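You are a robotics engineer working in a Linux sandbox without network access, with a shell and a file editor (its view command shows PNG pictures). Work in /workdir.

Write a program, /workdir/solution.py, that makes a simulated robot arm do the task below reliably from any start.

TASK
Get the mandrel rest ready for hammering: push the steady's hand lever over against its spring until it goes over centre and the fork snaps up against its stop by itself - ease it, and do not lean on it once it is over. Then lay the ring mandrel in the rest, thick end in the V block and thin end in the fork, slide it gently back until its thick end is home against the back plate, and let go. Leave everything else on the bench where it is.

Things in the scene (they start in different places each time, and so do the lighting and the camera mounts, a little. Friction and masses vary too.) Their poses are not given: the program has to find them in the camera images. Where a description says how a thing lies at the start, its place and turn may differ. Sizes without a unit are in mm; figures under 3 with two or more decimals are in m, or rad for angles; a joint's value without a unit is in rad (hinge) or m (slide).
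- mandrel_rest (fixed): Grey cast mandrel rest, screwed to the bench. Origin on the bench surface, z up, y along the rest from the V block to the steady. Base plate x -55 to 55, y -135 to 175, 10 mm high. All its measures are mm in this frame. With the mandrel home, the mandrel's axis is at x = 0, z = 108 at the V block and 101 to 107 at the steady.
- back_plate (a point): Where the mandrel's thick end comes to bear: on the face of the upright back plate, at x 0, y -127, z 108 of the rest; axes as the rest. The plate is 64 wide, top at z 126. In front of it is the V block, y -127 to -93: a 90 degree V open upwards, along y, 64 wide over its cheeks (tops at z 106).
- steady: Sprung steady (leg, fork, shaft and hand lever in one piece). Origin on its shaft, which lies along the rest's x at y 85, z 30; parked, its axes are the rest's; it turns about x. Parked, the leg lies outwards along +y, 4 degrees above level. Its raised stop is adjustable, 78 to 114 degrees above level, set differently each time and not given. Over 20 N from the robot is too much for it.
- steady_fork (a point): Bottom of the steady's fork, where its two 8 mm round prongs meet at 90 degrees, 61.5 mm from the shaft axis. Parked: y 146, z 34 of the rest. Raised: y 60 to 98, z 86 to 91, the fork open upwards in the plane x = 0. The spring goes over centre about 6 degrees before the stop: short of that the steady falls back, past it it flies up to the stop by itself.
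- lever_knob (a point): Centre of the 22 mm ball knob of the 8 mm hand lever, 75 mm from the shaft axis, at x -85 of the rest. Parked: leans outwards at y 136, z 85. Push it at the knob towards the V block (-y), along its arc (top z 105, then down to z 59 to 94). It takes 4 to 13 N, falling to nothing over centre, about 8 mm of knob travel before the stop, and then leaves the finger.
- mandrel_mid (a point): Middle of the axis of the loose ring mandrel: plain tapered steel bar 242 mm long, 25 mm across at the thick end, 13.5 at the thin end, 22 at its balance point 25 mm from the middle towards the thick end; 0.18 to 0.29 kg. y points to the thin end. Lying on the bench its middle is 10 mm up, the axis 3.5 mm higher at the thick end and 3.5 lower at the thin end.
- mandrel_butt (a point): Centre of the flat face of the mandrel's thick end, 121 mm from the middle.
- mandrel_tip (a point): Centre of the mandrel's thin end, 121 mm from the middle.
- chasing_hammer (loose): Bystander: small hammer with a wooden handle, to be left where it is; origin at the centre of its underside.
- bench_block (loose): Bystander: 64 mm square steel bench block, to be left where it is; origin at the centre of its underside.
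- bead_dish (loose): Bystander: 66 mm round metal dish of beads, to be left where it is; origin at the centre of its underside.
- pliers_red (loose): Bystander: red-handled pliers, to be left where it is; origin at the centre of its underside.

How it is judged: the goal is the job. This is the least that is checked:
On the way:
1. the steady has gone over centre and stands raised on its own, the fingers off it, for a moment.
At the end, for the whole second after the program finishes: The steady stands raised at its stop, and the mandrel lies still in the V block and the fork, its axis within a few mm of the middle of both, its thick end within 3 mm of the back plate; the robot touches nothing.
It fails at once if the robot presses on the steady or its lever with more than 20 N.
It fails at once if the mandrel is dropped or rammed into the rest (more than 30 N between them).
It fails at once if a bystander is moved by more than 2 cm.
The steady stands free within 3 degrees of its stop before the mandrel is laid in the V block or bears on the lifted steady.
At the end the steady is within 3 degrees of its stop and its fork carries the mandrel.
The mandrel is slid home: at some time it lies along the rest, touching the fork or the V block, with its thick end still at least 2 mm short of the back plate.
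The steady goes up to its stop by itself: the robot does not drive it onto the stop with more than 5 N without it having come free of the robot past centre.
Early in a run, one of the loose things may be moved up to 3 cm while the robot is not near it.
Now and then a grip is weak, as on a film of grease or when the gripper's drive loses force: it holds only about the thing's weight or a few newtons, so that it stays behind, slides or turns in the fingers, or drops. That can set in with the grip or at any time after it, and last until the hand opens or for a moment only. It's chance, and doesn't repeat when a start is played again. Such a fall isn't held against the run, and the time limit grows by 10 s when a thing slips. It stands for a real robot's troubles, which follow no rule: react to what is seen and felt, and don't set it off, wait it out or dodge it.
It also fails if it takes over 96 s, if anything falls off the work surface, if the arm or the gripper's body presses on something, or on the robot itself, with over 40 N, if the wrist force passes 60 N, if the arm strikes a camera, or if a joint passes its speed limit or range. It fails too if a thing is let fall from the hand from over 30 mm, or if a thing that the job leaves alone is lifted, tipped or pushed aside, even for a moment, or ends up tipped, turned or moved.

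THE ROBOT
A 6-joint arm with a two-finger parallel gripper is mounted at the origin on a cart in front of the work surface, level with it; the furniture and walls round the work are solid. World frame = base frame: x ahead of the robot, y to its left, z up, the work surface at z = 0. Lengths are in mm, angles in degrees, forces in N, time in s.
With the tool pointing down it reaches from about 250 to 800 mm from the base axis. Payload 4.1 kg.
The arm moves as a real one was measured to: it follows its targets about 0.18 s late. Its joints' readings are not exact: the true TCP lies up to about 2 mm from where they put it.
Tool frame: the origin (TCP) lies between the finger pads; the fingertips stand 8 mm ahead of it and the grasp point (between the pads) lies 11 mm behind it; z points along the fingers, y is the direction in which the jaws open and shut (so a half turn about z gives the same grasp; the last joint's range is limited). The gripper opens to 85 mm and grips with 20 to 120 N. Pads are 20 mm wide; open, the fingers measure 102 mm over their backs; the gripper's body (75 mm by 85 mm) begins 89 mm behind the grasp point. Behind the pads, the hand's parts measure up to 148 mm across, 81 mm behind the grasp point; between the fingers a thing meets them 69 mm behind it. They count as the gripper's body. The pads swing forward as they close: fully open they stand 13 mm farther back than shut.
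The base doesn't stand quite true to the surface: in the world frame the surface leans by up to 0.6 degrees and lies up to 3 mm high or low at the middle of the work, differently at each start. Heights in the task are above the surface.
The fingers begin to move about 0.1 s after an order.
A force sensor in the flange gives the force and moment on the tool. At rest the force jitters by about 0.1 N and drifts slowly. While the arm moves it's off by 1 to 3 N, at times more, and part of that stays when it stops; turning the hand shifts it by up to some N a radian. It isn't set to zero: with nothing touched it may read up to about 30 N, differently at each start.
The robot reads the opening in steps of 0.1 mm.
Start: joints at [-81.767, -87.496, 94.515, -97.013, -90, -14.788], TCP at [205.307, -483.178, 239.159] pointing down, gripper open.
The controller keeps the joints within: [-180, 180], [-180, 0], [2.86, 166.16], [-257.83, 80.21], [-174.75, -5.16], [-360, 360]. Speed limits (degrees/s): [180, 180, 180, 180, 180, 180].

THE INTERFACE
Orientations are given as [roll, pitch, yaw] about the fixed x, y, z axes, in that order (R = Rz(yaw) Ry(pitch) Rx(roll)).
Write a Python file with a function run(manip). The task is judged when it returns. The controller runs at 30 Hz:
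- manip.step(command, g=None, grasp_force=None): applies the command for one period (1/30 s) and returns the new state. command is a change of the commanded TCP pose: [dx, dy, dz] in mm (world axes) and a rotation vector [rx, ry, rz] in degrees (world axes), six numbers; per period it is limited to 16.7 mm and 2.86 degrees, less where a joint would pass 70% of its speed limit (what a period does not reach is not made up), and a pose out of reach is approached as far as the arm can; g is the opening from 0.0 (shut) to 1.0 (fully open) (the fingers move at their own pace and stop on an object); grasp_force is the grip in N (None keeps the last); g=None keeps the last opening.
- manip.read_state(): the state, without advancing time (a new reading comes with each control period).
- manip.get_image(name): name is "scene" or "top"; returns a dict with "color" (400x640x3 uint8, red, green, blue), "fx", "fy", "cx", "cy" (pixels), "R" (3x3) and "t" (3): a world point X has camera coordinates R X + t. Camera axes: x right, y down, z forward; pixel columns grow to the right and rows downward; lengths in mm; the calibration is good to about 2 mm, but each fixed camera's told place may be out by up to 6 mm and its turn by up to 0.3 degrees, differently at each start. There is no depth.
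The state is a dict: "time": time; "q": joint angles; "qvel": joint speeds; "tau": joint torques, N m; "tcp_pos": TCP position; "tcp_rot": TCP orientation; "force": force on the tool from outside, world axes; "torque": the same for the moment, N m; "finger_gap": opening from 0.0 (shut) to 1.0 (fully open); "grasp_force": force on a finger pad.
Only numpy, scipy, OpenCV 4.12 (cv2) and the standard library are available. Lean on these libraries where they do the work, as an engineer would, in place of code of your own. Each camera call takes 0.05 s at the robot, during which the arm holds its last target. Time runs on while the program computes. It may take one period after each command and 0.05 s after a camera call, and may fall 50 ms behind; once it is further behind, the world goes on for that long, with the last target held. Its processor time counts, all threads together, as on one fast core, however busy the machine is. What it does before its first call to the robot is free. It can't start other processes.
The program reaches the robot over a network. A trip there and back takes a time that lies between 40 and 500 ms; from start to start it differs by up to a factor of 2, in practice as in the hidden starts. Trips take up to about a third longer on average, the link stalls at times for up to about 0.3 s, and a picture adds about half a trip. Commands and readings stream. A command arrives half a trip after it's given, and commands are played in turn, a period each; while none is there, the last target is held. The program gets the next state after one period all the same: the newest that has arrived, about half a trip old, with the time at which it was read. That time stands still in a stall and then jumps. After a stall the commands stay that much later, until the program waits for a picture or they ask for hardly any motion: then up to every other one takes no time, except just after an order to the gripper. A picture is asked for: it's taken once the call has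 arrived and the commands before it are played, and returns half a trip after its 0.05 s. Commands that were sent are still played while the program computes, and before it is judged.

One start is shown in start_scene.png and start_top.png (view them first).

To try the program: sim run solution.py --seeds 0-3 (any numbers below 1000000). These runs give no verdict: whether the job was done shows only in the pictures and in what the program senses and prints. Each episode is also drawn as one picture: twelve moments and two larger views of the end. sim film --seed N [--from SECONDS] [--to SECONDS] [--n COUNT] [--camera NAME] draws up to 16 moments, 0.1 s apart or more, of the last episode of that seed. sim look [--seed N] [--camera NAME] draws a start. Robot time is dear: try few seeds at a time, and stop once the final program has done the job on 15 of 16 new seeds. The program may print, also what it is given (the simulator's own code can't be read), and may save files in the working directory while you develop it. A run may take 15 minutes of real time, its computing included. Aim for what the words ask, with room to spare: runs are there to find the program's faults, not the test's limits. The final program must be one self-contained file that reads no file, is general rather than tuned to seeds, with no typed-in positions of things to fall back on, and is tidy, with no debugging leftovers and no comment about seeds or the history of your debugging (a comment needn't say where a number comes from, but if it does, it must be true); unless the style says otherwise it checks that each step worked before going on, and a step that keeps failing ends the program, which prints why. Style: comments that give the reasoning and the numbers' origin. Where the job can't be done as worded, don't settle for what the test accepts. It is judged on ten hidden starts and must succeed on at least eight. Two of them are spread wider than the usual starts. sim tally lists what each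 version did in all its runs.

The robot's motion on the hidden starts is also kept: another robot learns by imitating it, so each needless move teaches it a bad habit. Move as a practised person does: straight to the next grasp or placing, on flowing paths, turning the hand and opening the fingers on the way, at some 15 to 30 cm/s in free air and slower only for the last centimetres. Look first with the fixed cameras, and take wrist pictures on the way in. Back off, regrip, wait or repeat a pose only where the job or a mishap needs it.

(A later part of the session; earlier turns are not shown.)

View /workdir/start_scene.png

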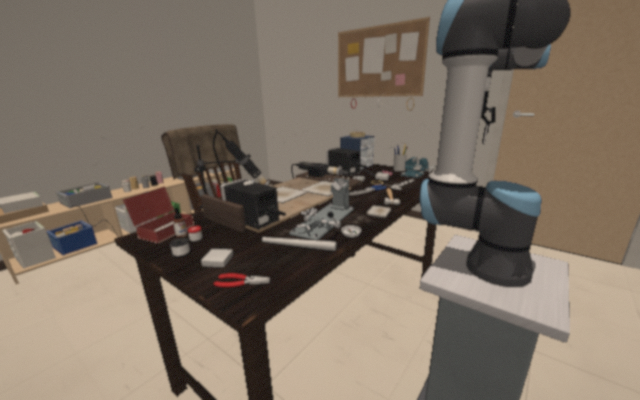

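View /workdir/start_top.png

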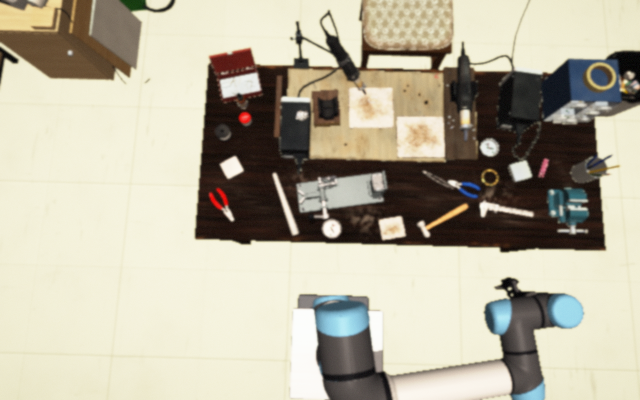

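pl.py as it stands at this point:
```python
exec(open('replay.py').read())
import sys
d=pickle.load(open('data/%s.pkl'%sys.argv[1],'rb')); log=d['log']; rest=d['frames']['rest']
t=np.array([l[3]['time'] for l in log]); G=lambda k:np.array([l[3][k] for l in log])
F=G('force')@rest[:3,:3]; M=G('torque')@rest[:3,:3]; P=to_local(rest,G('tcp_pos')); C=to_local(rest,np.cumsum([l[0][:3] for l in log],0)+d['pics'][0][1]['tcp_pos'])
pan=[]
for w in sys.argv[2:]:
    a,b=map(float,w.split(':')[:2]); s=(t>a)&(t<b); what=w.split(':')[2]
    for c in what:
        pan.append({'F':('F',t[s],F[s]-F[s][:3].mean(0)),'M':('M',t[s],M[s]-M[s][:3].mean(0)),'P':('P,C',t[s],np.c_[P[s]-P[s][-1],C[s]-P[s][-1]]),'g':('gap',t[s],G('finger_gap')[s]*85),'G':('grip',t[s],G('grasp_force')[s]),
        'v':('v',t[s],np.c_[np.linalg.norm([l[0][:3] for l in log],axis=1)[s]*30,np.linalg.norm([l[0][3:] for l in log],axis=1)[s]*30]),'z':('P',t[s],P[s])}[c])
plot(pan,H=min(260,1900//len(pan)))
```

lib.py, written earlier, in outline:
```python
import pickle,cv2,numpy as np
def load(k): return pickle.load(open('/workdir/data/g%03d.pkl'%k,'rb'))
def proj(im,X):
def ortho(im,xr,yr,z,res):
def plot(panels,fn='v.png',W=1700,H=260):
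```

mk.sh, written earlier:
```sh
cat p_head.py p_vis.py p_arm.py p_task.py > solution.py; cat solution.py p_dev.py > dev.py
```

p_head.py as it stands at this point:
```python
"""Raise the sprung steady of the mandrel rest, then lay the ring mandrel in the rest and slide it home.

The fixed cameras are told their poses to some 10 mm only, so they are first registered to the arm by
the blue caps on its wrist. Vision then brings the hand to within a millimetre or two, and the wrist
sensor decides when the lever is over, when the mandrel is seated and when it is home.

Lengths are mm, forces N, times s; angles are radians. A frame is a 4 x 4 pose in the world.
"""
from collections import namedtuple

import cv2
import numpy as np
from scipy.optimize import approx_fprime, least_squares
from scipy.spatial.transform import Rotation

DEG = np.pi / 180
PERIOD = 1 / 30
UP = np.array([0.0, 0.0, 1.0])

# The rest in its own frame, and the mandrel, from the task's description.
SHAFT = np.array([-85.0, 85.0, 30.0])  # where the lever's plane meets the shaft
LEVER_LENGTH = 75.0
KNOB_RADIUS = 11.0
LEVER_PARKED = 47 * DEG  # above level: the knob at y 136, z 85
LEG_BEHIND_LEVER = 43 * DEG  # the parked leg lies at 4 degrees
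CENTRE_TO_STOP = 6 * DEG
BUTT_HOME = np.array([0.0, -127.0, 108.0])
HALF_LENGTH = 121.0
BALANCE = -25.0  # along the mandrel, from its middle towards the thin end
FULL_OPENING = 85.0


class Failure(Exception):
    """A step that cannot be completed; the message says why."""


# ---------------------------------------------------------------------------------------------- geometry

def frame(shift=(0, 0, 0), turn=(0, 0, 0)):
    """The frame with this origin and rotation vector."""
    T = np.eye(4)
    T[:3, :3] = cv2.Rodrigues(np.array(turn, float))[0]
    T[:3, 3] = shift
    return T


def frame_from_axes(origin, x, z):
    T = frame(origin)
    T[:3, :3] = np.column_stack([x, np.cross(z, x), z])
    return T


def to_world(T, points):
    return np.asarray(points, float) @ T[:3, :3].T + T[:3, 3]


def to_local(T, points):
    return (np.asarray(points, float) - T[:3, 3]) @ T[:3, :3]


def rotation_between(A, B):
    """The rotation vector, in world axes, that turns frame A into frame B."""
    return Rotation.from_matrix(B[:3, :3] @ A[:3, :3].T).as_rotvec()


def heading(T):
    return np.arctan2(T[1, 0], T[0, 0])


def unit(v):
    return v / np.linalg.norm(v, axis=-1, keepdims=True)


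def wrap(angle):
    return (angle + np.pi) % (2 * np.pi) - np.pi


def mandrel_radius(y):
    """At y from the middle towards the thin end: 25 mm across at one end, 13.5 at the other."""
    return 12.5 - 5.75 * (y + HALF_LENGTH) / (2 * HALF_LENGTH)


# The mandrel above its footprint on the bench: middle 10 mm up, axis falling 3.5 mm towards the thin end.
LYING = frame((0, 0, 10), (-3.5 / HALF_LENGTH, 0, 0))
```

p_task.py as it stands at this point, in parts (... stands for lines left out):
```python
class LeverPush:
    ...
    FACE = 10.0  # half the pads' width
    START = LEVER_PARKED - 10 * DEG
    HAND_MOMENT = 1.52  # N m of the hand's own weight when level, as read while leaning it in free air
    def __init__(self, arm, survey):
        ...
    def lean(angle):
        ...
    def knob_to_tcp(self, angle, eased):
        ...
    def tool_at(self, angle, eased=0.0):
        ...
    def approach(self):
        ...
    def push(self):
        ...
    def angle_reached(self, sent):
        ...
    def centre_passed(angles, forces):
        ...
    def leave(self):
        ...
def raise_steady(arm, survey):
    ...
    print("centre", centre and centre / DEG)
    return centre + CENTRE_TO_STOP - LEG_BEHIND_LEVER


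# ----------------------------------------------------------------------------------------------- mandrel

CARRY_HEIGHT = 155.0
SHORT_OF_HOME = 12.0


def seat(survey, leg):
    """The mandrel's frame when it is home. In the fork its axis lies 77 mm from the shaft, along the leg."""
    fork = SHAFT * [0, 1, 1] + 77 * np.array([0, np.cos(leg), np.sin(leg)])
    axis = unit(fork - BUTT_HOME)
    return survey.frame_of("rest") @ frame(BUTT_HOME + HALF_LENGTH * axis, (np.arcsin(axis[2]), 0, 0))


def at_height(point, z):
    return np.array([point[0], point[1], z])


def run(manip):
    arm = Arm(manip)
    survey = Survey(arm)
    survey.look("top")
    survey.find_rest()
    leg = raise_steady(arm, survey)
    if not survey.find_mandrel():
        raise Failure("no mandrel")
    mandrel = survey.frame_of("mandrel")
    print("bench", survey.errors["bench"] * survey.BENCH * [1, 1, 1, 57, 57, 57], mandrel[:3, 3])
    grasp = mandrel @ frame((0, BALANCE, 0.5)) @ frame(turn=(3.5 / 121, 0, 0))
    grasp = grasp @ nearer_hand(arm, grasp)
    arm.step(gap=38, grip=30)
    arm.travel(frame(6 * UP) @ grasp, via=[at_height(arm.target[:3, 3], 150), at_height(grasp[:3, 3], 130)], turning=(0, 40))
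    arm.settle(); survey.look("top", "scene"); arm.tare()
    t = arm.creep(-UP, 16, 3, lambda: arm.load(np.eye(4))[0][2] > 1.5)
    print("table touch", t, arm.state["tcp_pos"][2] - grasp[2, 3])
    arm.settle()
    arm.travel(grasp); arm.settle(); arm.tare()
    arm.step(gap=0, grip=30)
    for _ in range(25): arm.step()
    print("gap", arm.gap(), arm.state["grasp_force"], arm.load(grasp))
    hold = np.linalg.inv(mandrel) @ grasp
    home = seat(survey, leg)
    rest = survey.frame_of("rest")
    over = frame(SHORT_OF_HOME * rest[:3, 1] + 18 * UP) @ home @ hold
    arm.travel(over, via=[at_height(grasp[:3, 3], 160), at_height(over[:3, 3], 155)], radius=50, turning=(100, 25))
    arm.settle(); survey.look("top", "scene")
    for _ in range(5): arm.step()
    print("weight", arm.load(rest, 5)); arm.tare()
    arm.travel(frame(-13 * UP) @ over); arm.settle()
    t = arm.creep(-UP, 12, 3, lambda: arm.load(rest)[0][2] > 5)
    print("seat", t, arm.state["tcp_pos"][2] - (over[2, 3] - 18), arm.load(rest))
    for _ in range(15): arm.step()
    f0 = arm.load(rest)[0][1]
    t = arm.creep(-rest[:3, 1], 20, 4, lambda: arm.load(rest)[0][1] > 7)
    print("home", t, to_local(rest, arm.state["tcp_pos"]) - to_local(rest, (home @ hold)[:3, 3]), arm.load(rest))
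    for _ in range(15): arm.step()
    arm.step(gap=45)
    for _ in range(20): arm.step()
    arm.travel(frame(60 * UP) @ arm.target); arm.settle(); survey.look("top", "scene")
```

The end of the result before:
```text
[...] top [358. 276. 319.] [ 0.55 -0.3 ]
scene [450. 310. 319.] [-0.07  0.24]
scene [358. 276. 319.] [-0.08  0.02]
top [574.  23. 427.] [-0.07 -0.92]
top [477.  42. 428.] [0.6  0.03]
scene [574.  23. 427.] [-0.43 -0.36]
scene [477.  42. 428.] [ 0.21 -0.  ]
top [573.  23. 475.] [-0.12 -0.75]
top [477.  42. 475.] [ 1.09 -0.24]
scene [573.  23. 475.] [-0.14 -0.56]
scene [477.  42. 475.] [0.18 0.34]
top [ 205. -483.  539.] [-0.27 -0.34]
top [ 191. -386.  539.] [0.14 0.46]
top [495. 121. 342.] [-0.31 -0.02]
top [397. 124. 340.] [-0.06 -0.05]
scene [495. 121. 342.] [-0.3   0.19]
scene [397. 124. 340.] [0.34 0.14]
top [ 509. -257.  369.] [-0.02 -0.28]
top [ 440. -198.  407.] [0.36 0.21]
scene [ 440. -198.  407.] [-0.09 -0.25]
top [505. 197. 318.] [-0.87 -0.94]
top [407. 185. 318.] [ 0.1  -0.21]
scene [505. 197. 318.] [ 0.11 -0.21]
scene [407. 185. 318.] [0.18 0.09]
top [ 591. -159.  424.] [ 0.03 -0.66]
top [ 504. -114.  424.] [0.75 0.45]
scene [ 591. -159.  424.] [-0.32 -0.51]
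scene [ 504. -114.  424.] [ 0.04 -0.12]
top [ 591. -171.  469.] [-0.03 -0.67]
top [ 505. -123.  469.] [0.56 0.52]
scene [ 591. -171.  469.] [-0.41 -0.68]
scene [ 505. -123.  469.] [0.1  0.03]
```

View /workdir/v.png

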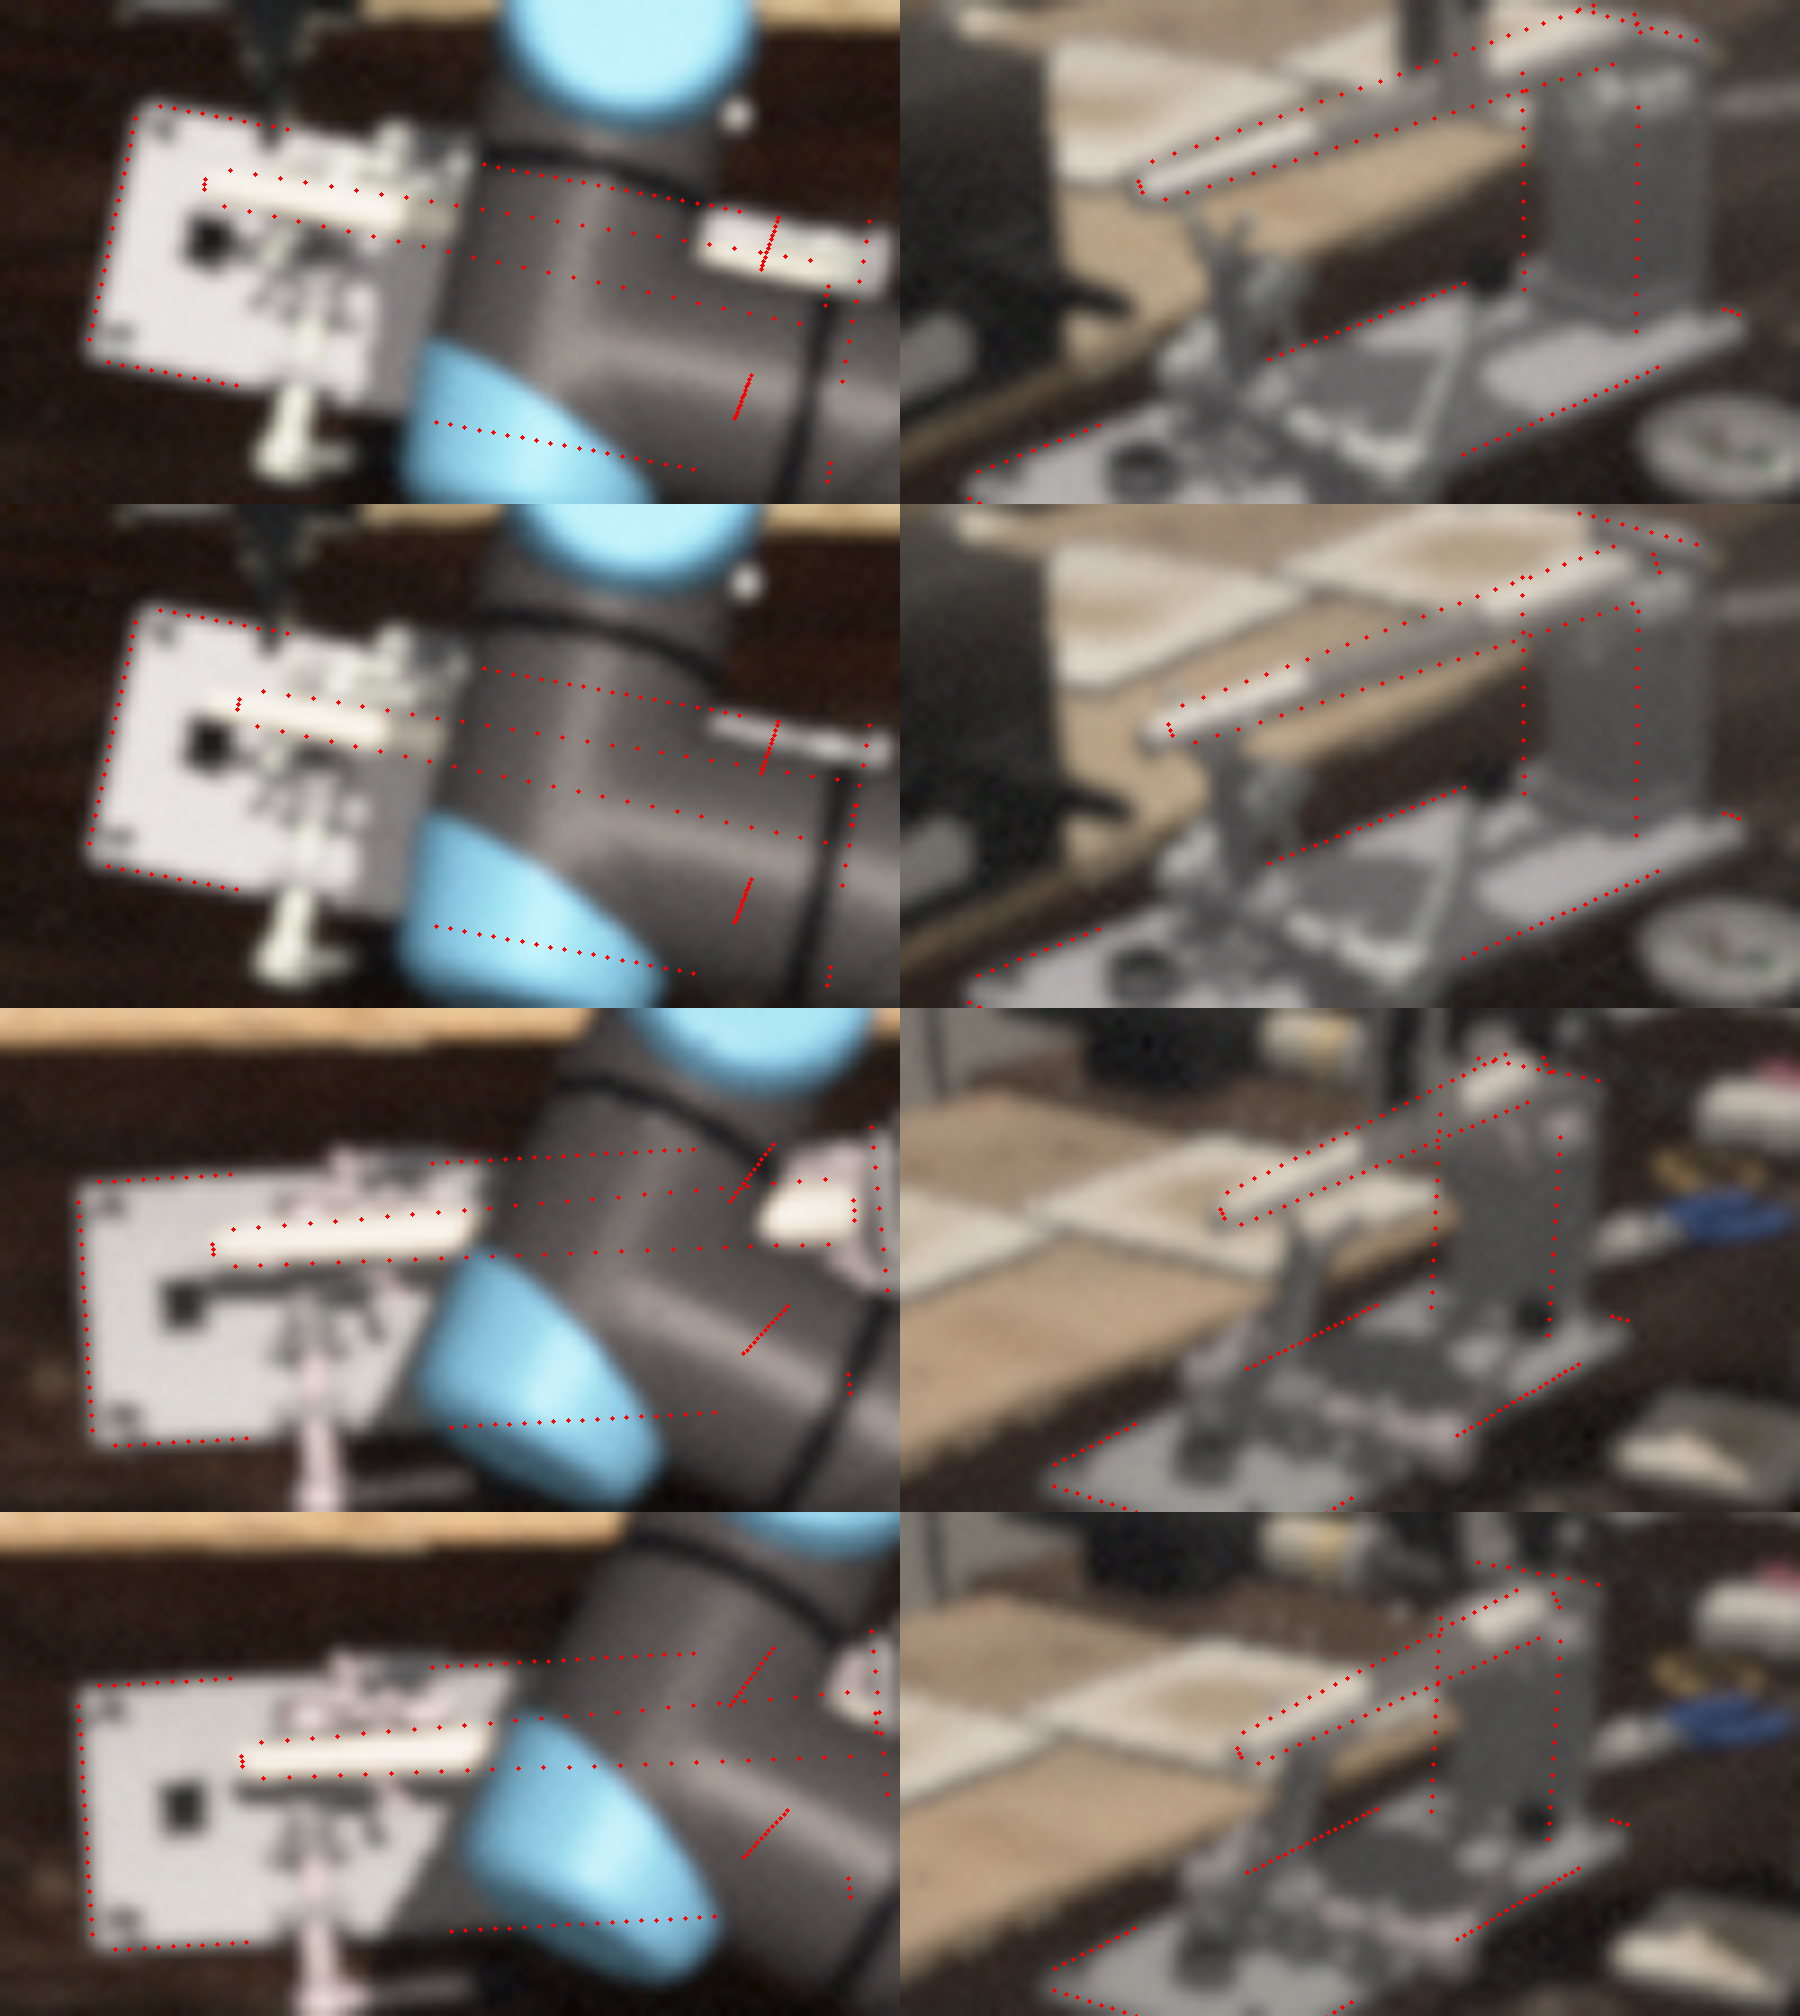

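```bash
cd /workdir; python3 - <<'E'
s=open('p_head.py').read()
s=s.replace('''    """At y from the middle towards the thin end: 25 mm across at one end, 13.5 at the other."""
    return 12.5 - 5.75 * (y + HALF_LENGTH) / (2 * HALF_LENGTH)''','''    """At y from the middle towards the thin end."""
    return np.interp(y, [-HALF_LENGTH, BALANCE, HALF_LENGTH], [25 / 2, 22 / 2, 13.5 / 2])''')
s=s.replace("DEG = np.pi / 180\n","cv2.setNumThreads(1)  # the time of all threads counts, and the pictures are small\n\nDEG = np.pi / 180\n")
open('p_head.py','w').write(s)
s=open('p_task.py').read()
a=s.index('def run(manip)')
s=s[:a].replace("SHORT_OF_HOME = 12.0","SHORT_OF_HOME = 11.0")+'''def support(arm, rest):
    """The rest's force on the held mandrel, in the rest's axes; sideways it is read from the moment."""
    force, moment = arm.load(rest, readings=2)
    return np.array([-moment[1] / arm.MOMENT_ARM, moment[0] / arm.MOMENT_ARM, force[2]])


def slide_home(arm, rest, home):
    """Slide the mandrel back under about its own weight; returns whether the back plate was felt."""
    sliding = False
    for _ in range(int(8 / PERIOD)):
        if arm.fresh:
            side, back, up = support(arm, rest)
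            short = to_local(rest, arm.state["tcp_pos"])[1] - to_local(rest, home[:3, 3])[1]
            if sliding and (back > 12 or (short < 5 and back > 2.5 + 1.2 * min(up, 4))):
                arm.shift(((arm.state["tcp_pos"] - arm.target[:3, 3]) @ rest[:3, 1]) * rest[:3, 1])
                return True
            if short < -6:
                return False
            sliding = sliding or up < 5
            lead = (arm.state["tcp_pos"] - arm.target[:3, 3]) @ rest[:3, 1]
            speed = np.interp(short, [3, 6], [4, 7])
            along = -speed if sliding and lead < 0.3 * speed else 0
            across = np.clip(0.3 * side, -1.5, 1.5)
            rise = 0.15 * (up - 3) - 0.8 * abs(across) - (0.8 if up < 1 else 0)
            arm.shift(rest[:3, :3] @ [across, along, rise] * PERIOD)
        else:
            arm.step()
    return False


def run(manip):
    arm = Arm(manip)
    survey = Survey(arm)
    survey.look("top")
    survey.find_rest()
    leg = raise_steady(arm, survey)
    if not survey.find_mandrel():
        raise Failure("no mandrel")
    mandrel = survey.frame_of("mandrel")
    print("bench", survey.errors["bench"] * survey.BENCH * [1, 1, 1, 57, 57, 57], mandrel[:3, 3])
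    mandrel = frame(-3 * UP) @ mandrel
    grasp = mandrel @ frame((0, BALANCE, 0)) @ frame(turn=(3.5 / 121, 0, 0))
    grasp = grasp @ nearer_hand(arm, grasp)
    arm.step(gap=38, grip=25)
    arm.travel(frame(2 * UP) @ grasp, via=[at_height(arm.target[:3, 3], 150), at_height(grasp[:3, 3], 130)], turning=(0, 40))
    arm.settle(); survey.look("top", "scene"); arm.tare()
    t = arm.creep(-UP, 12, 3.5, lambda: arm.load(np.eye(4))[0][2] > 1.5)
    print("table touch", t, arm.state["tcp_pos"][2] - grasp[2, 3], arm.state["tcp_pos"])
    arm.travel(grasp); arm.settle(); arm.tare()
    arm.step(gap=0, grip=25)
    for _ in range(15): arm.step()
    print("gap", arm.gap(), arm.state["grasp_force"], arm.load(grasp))
    hold = np.linalg.inv(mandrel) @ grasp
    home = seat(survey, leg)
    rest = survey.frame_of("rest")
    over = frame(SHORT_OF_HOME * rest[:3, 1] + 12 * UP) @ home @ frame((0, BALANCE, 0)) @ frame(turn=(3.5 * DEG, 0, 0)) @ frame((0, -BALANCE, 0)) @ hold
    home = home @ hold
    arm.travel(over, via=[at_height(grasp[:3, 3], 160), at_height(over[:3, 3], 155)], radius=50, turning=(100, 25))
    arm.settle(); survey.look("top", "scene")
    for _ in range(5): arm.step()
    print("weight", arm.load(rest, 5), arm.gap()); arm.tare()
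    t = arm.creep(-UP, 12, 10, lambda: support(arm, rest)[2] > 0.7)
    print("soft", t, arm.state["tcp_pos"][2] - home[2, 3], support(arm, rest))
    t = arm.creep(-UP, 20, 3.5, lambda: support(arm, rest)[2] > 3)
    print("seat", t, arm.state["tcp_pos"][2] - home[2, 3], support(arm, rest))
    t = slide_home(arm, rest, home)
    print("home", t, to_local(rest, arm.state["tcp_pos"]) - to_local(rest, home[:3, 3]), support(arm, rest), arm.gap())
    for _ in range(5): arm.step()
    arm.step(gap=45)
    for _ in range(12): arm.step()
    arm.travel(frame(60 * UP) @ arm.target); arm.settle(); survey.look("top", "scene")
'''
open('p_task.py','w').write(s)
E
sh mk.sh; sim run dev.py --seeds 0,8,17,20,21,24
```

```text
seed 0: ran (32.09 s, 0.36 s of it while the program computed)
  peaks (forces smoothed over 0.04 s; joint_speed as a share of its limit): {'wrist_N': 9.43, 'joint_speed': 0.53}
  printed:
    centre 135.57491049020894
    bench [-0.   -0.    2.2   0.31  0.08 -0.  ] [594.5  268.04  14.02]
    table touch True -1.555704190890605 [594.16 293.03  10.33]
    gap 19.269320843091332 26.693097547246225 (array([-0.04,  0.9 , -1.71]), array([-0.23, -0.02,  0.  ]))
    weight (array([-4.19, -7.8 , -2.66]), array([-0.49,  0.  , -0.01])) 19.269320843091332
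    soft True 2.6965881801284297 [0.15 0.06 0.86]
    seat True -1.8943095032163058 [0.67 0.36 3.82]
    home True [ 0.34  0.99 -2.23] [-0.18  8.99  3.91] 19.269320843091332
    r68.070 pics at [0.1, 4.2, 12.0, 15.2, 21.9, 30.7]
seed 8: ran (31.07 s, 0.35 s of it while the program computed)
  peaks (forces smoothed over 0.04 s; joint_speed as a share of its limit): {'wrist_N': 11.26, 'joint_speed': 0.33}
  printed:
    centre 132.89891258783882
    bench [-0.   -0.    1.05  0.06 -0.01 -0.  ] [544.13 168.83  11.23]
    table touch True -3.164592967278745 [567.15 159.03   5.79]
    gap 19.269320843091332 25.940684905654052 (array([-0.53,  1.41, -2.7 ]), array([-0.3 , -0.1 , -0.04]))
    weight (array([-3.69,  1.61, -2.09]), array([-0.2 , -0.07,  0.07])) 19.269320843091332
    soft True 3.6023744812828795 [-0.47  0.3   0.99]
    seat True -0.5297802164799919 [-1.71  1.    4.95]
    home True [-0.89 -1.92 -1.41] [-1.14  8.23  4.73] 19.269320843091332
    r61.422 pics at [0.1, 4.3, 12.1, 15.1, 21.2, 29.6]
seed 17: ran (32.9 s, 0.36 s of it while the program computed)
  peaks (forces smoothed over 0.04 s; joint_speed as a share of its limit): {'wrist_N': 23.25, 'joint_speed': 0.56}
  printed:
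    centre 146.929873681247
    bench [-0.    0.    0.52  0.13  0.05  0.  ] [502.46 380.66  11.37]
    table touch True 0.9095842211348639 [486.71 400.06  10.06]
    gap 19.510187353629977 32.91995908162107 (array([ -0.29,  -2.96, -11.78]), array([ 0.6 , -0.08,  0.08]))
    weight (array([  4.93,   0.83, -13.77]), array([ 0.74, -1.11, -0.04])) 19.510187353629977
    soft True 0.5472182348190415 [ 0.31 -0.1   1.13]
    seat True -1.069277890908026 [-0.78  0.4   4.71]
    home True [-0.45 -1.45 -1.41] [-0.75  8.09  4.15] 19.510187353629977
    r72.068 pics at [0.1, 4.4, 12.7, 16.2, 24.0, 31.5]
seed 20: ran (30.67 s, 0.33 s of it while the program computed)
  peaks (forces smoothed over 0.04 s; joint_speed as a share of its limit): {'wrist_N': 14.73, 'joint_speed': 0.34}
  printed:
    centre 136.99108269037401
    bench [ 0.   -0.    0.03 -0.07 -0.08 -0.  ] [455.32 254.3    9.64]
    table touch True -1.9554195461199244 [461.72 230.14   5.44]
    gap 19.389754098360655 26.053736525573186 (array([ 0.11,  1.88, -3.12]), array([-0.52,  0.01, -0.08]))
    weight (array([ 0.78, -0.08, -2.22]), array([-0.18,  0.  , -0.03])) 19.269320843091332
    soft True 8.589606417363171 [-0.2   0.02  0.73]
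    seat True 2.906408438343604 [-1.89  0.48  4.96]
    home True [-1.41  0.23  1.7 ] [-1.72  8.06  4.05] 19.269320843091332
    r44.359 pics at [0.1, 4.7, 13.3, 15.9, 21.5, 29.2]
seed 21: ran (33.19 s, 0.3 s of it while the program computed)
  peaks (forces smoothed over 0.04 s; joint_speed as a share of its limit): {'wrist_N': 10.07, 'joint_speed': 0.52}
  printed:
    centre 132.89925174876578
    bench [-0.    0.    2.32  0.17  0.16  0.  ] [534.46 259.86  13.03]
    table touch True -3.7845815829316143 [559.11 264.18   6.92]
    gap 19.148887587822014 26.733120793232956 (array([ 0.41,  0.2 , -2.23]), array([-0.05,  0.18, -0.02]))
    weight (array([-1.2 ,  0.66, -1.89]), array([-0.2 , -0.01, -0.18])) 19.148887587822014
    soft True 8.128841709385952 [-0.26  0.05  0.88]
    seat False -11.452801761484821 [-1.78  1.42  2.18]
    home True [ -1.03   1.12 -12.61] [-0.84  5.97  2.38] 19.148887587822014
    r36.276 pics at [0.1, 4.7, 11.5, 14.4, 21.0, 31.8]
seed 24: ran (28.91 s, 0.24 s of it while the program computed)
  peaks (forces smoothed over 0.04 s; joint_speed as a share of its limit): {'wrist_N': 11.94, 'joint_speed': 0.49}
  printed:
    centre 117.82561183647745
    bench [ 0.   -0.    2.41  0.26  0.09 -0.  ] [443.53 198.94  13.17]
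    table touch True -3.0183373830077205 [452.21 222.39   7.97]
    gap 19.148887587822014 26.952809867323992 (array([ 1.3 ,  3.28, -5.46]), array([-0.96,  0.32, -0.02]))
    weight (array([ 2.2 , -1.58, -2.55]), array([-0.3 , -0.  ,  0.06])) 18.787587822014054
    soft True 6.546172018104045 [-0.26  0.07  1.05]
    seat True 3.955989960442494 [-2.2   0.9   5.96]
    home True [-0.76  2.93  3.3 ] [-0.77  5.77  2.13] 18.787587822014054
    r74.369 pics at [0.1, 4.5, 11.5, 14.1, 21.0, 27.5]
seed 0 drawn, picture: /workdir/pics/film_36_0.png
seed 8 drawn, picture: /workdir/pics/film_36_8.png
seed 17 drawn, picture: /workdir/pics/film_36_17.png
seed 20 drawn, picture: /workdir/pics/film_36_20.png
seed 21 drawn, picture: /workdir/pics/film_36_21.png
seed 24 drawn, picture: /workdir/pics/film_36_24.png
6 run
```

```bash
cd /workdir; python3 pl.py r36.276 21:31.5:FMPgG; cp v.png v1.png; python3 pl.py r74.369 17:27:FMgG
```

View /workdir/pics/film_36_21.png

View /workdir/v1.png

View /workdir/v.png

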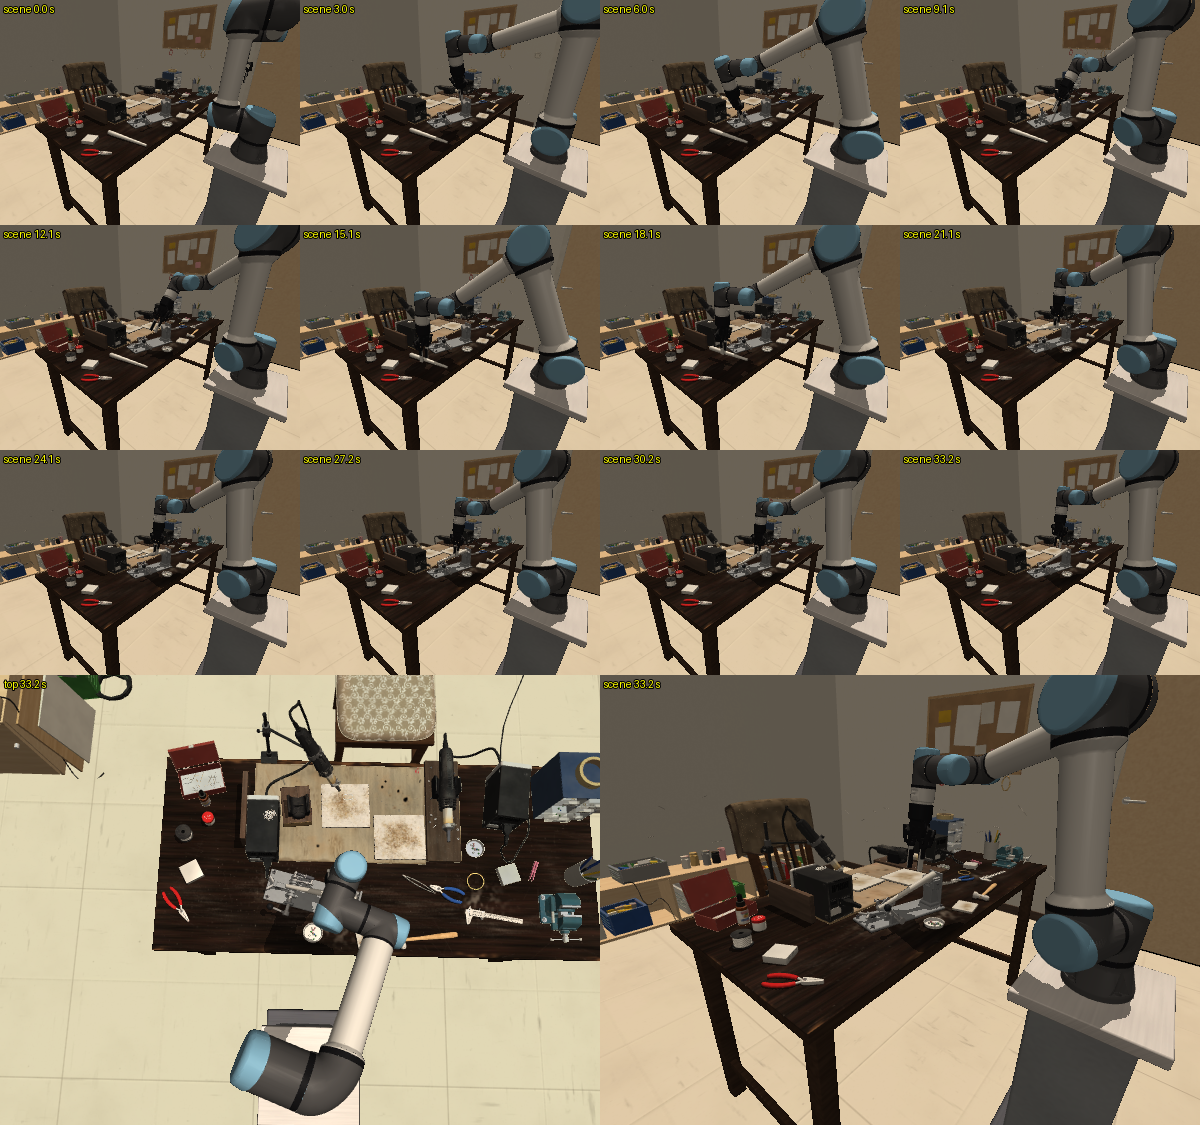

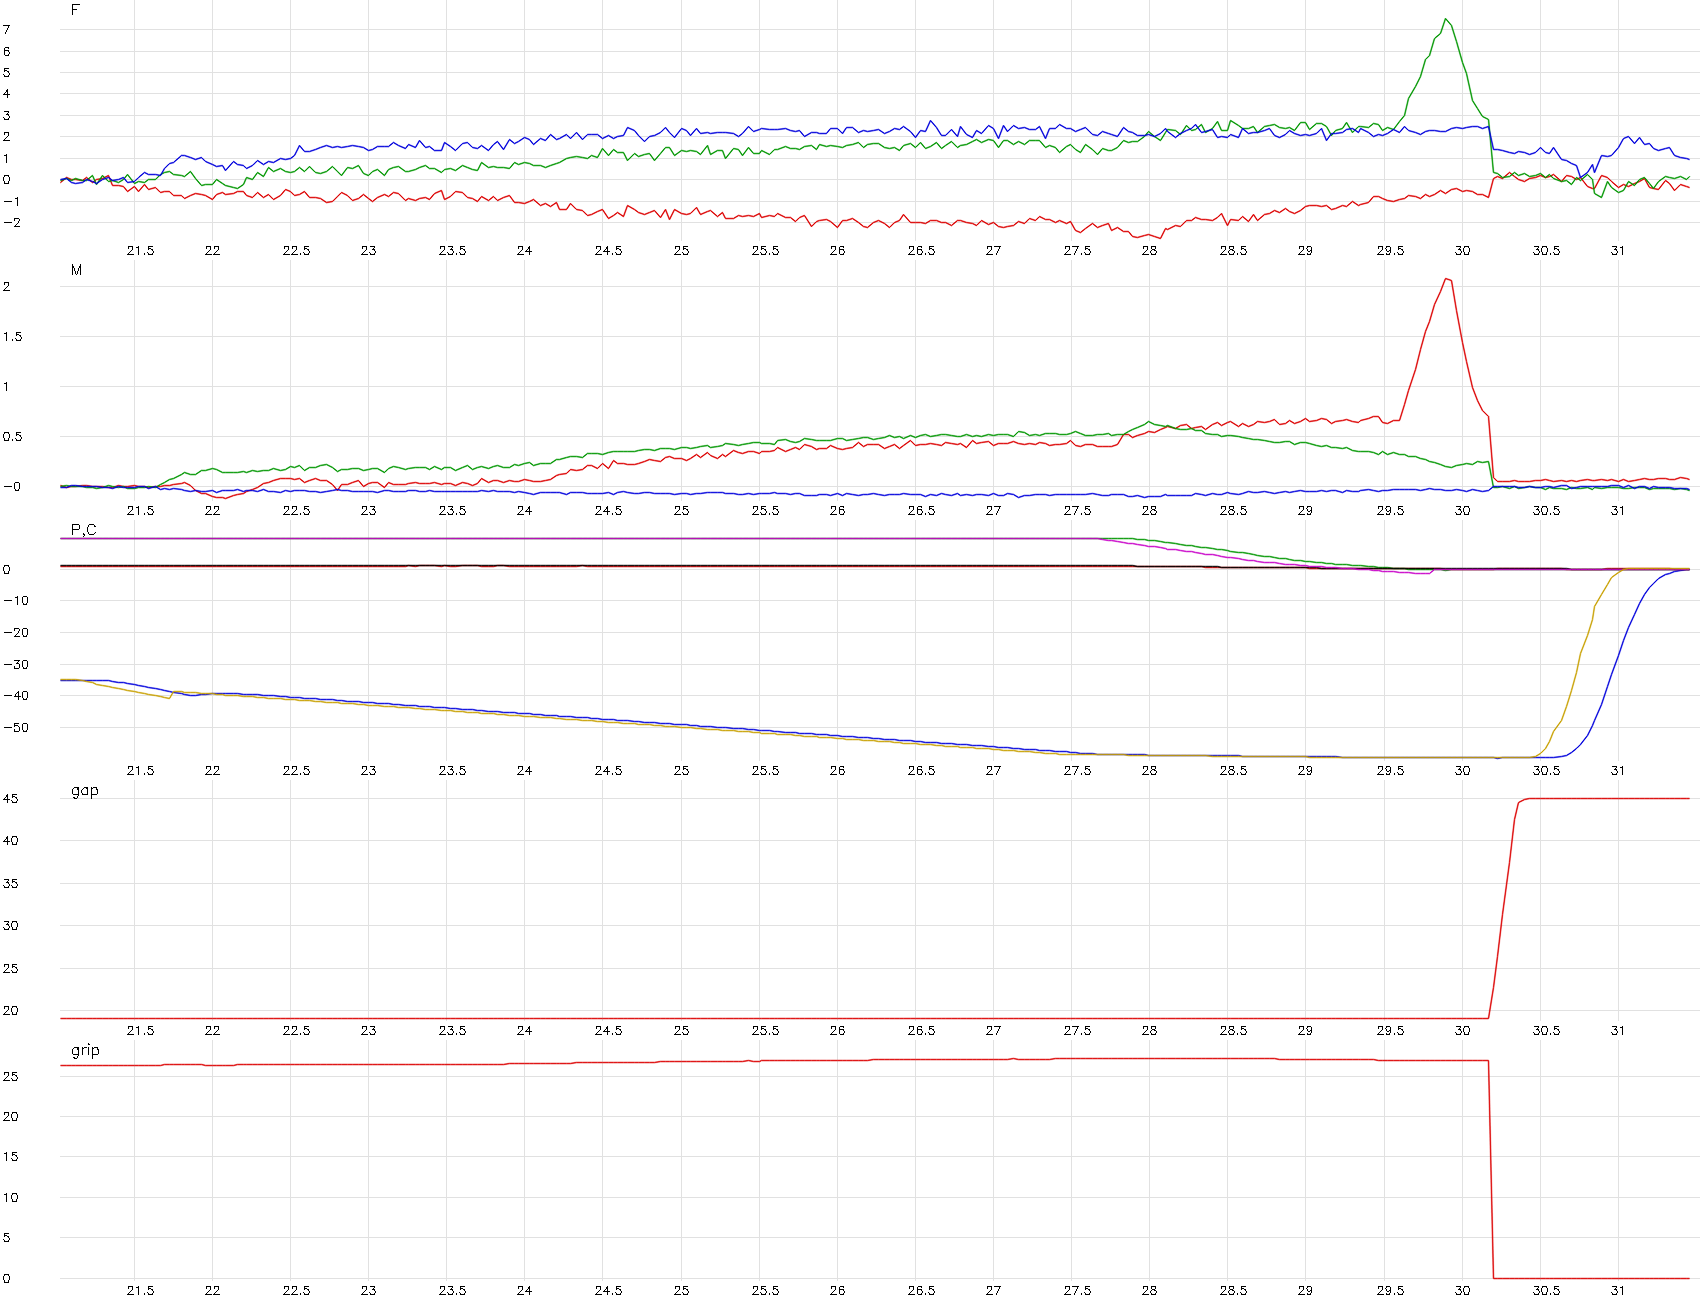

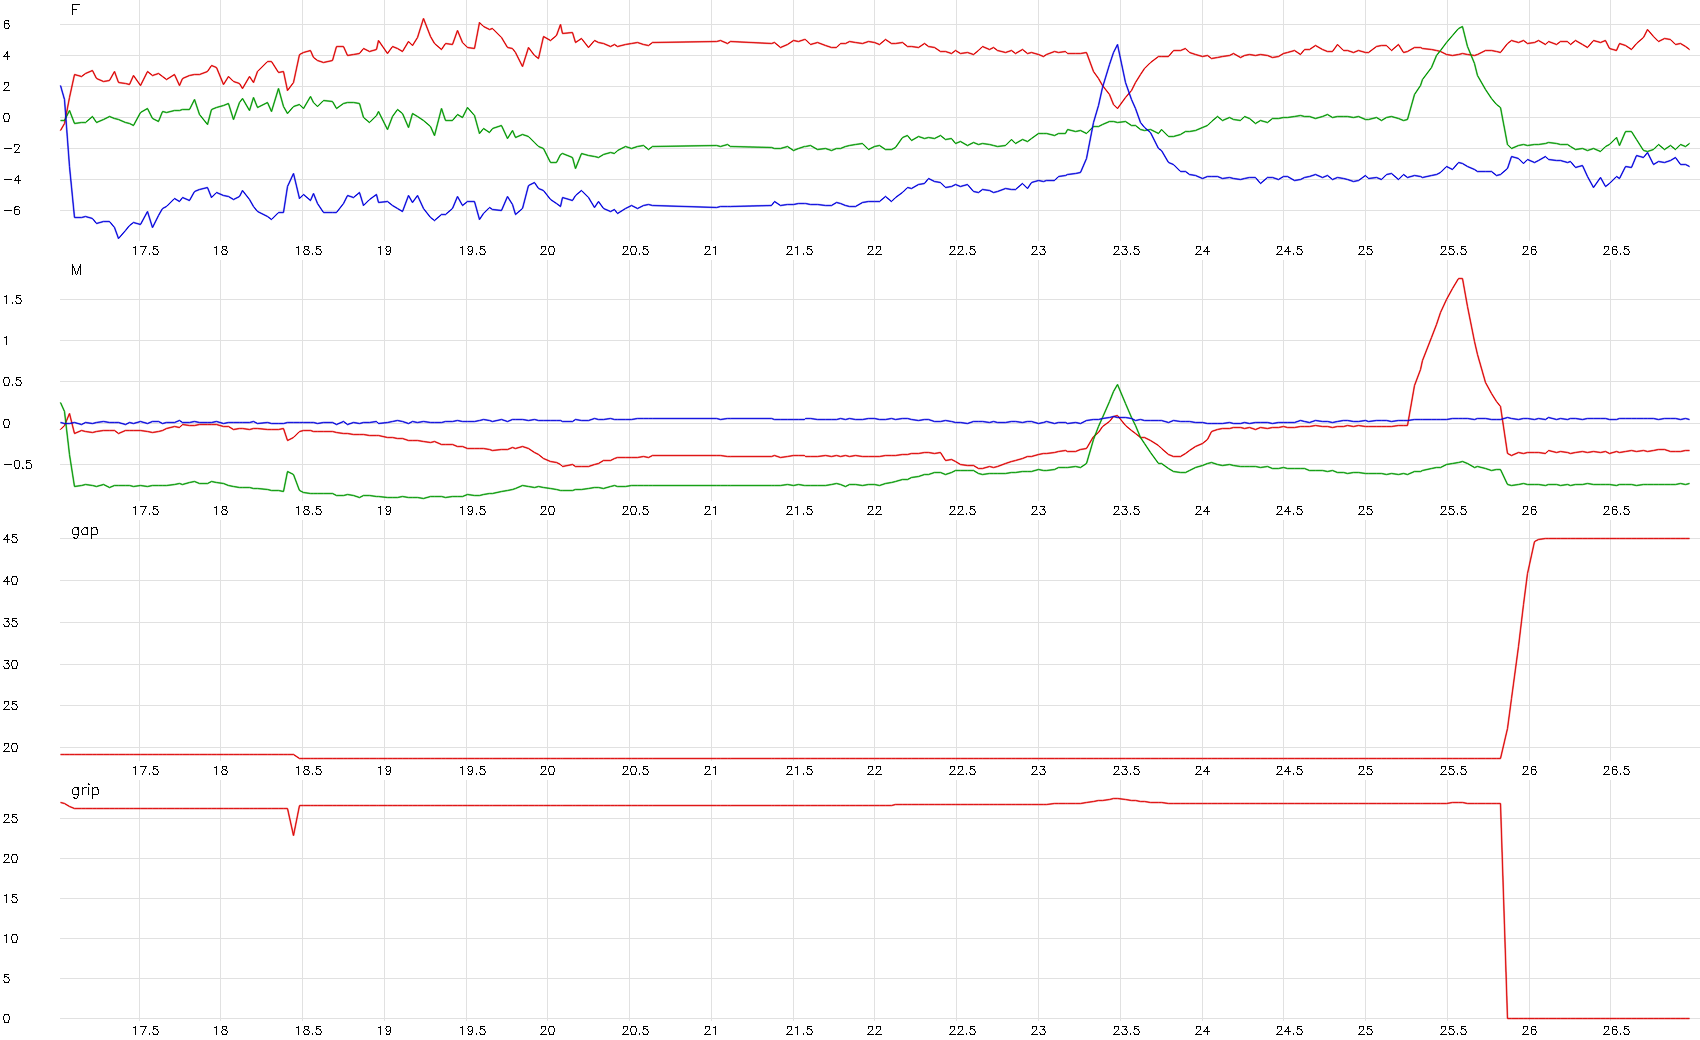

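```bash
cd /workdir; python3 pl.py r36.276 4.7:14.3:FMvz; python3 - <<'E'
from lib import *
rows=[]
P=pickle.load(open('data/r36.276.pkl','rb'))['pics']
for p in P[2:6]:
    rows.append(np.hstack([cv2.resize(x,None,fx=4,fy=4,interpolation=cv2.INTER_CUBIC) for x in (p[2]['color'][150:250,250:400],p[3]['color'][155:255,260:390])]))
cv2.imwrite('v2.png',np.vstack(rows)[...,::-1])
E
```

View /workdir/v2.png

View /workdir/v.png

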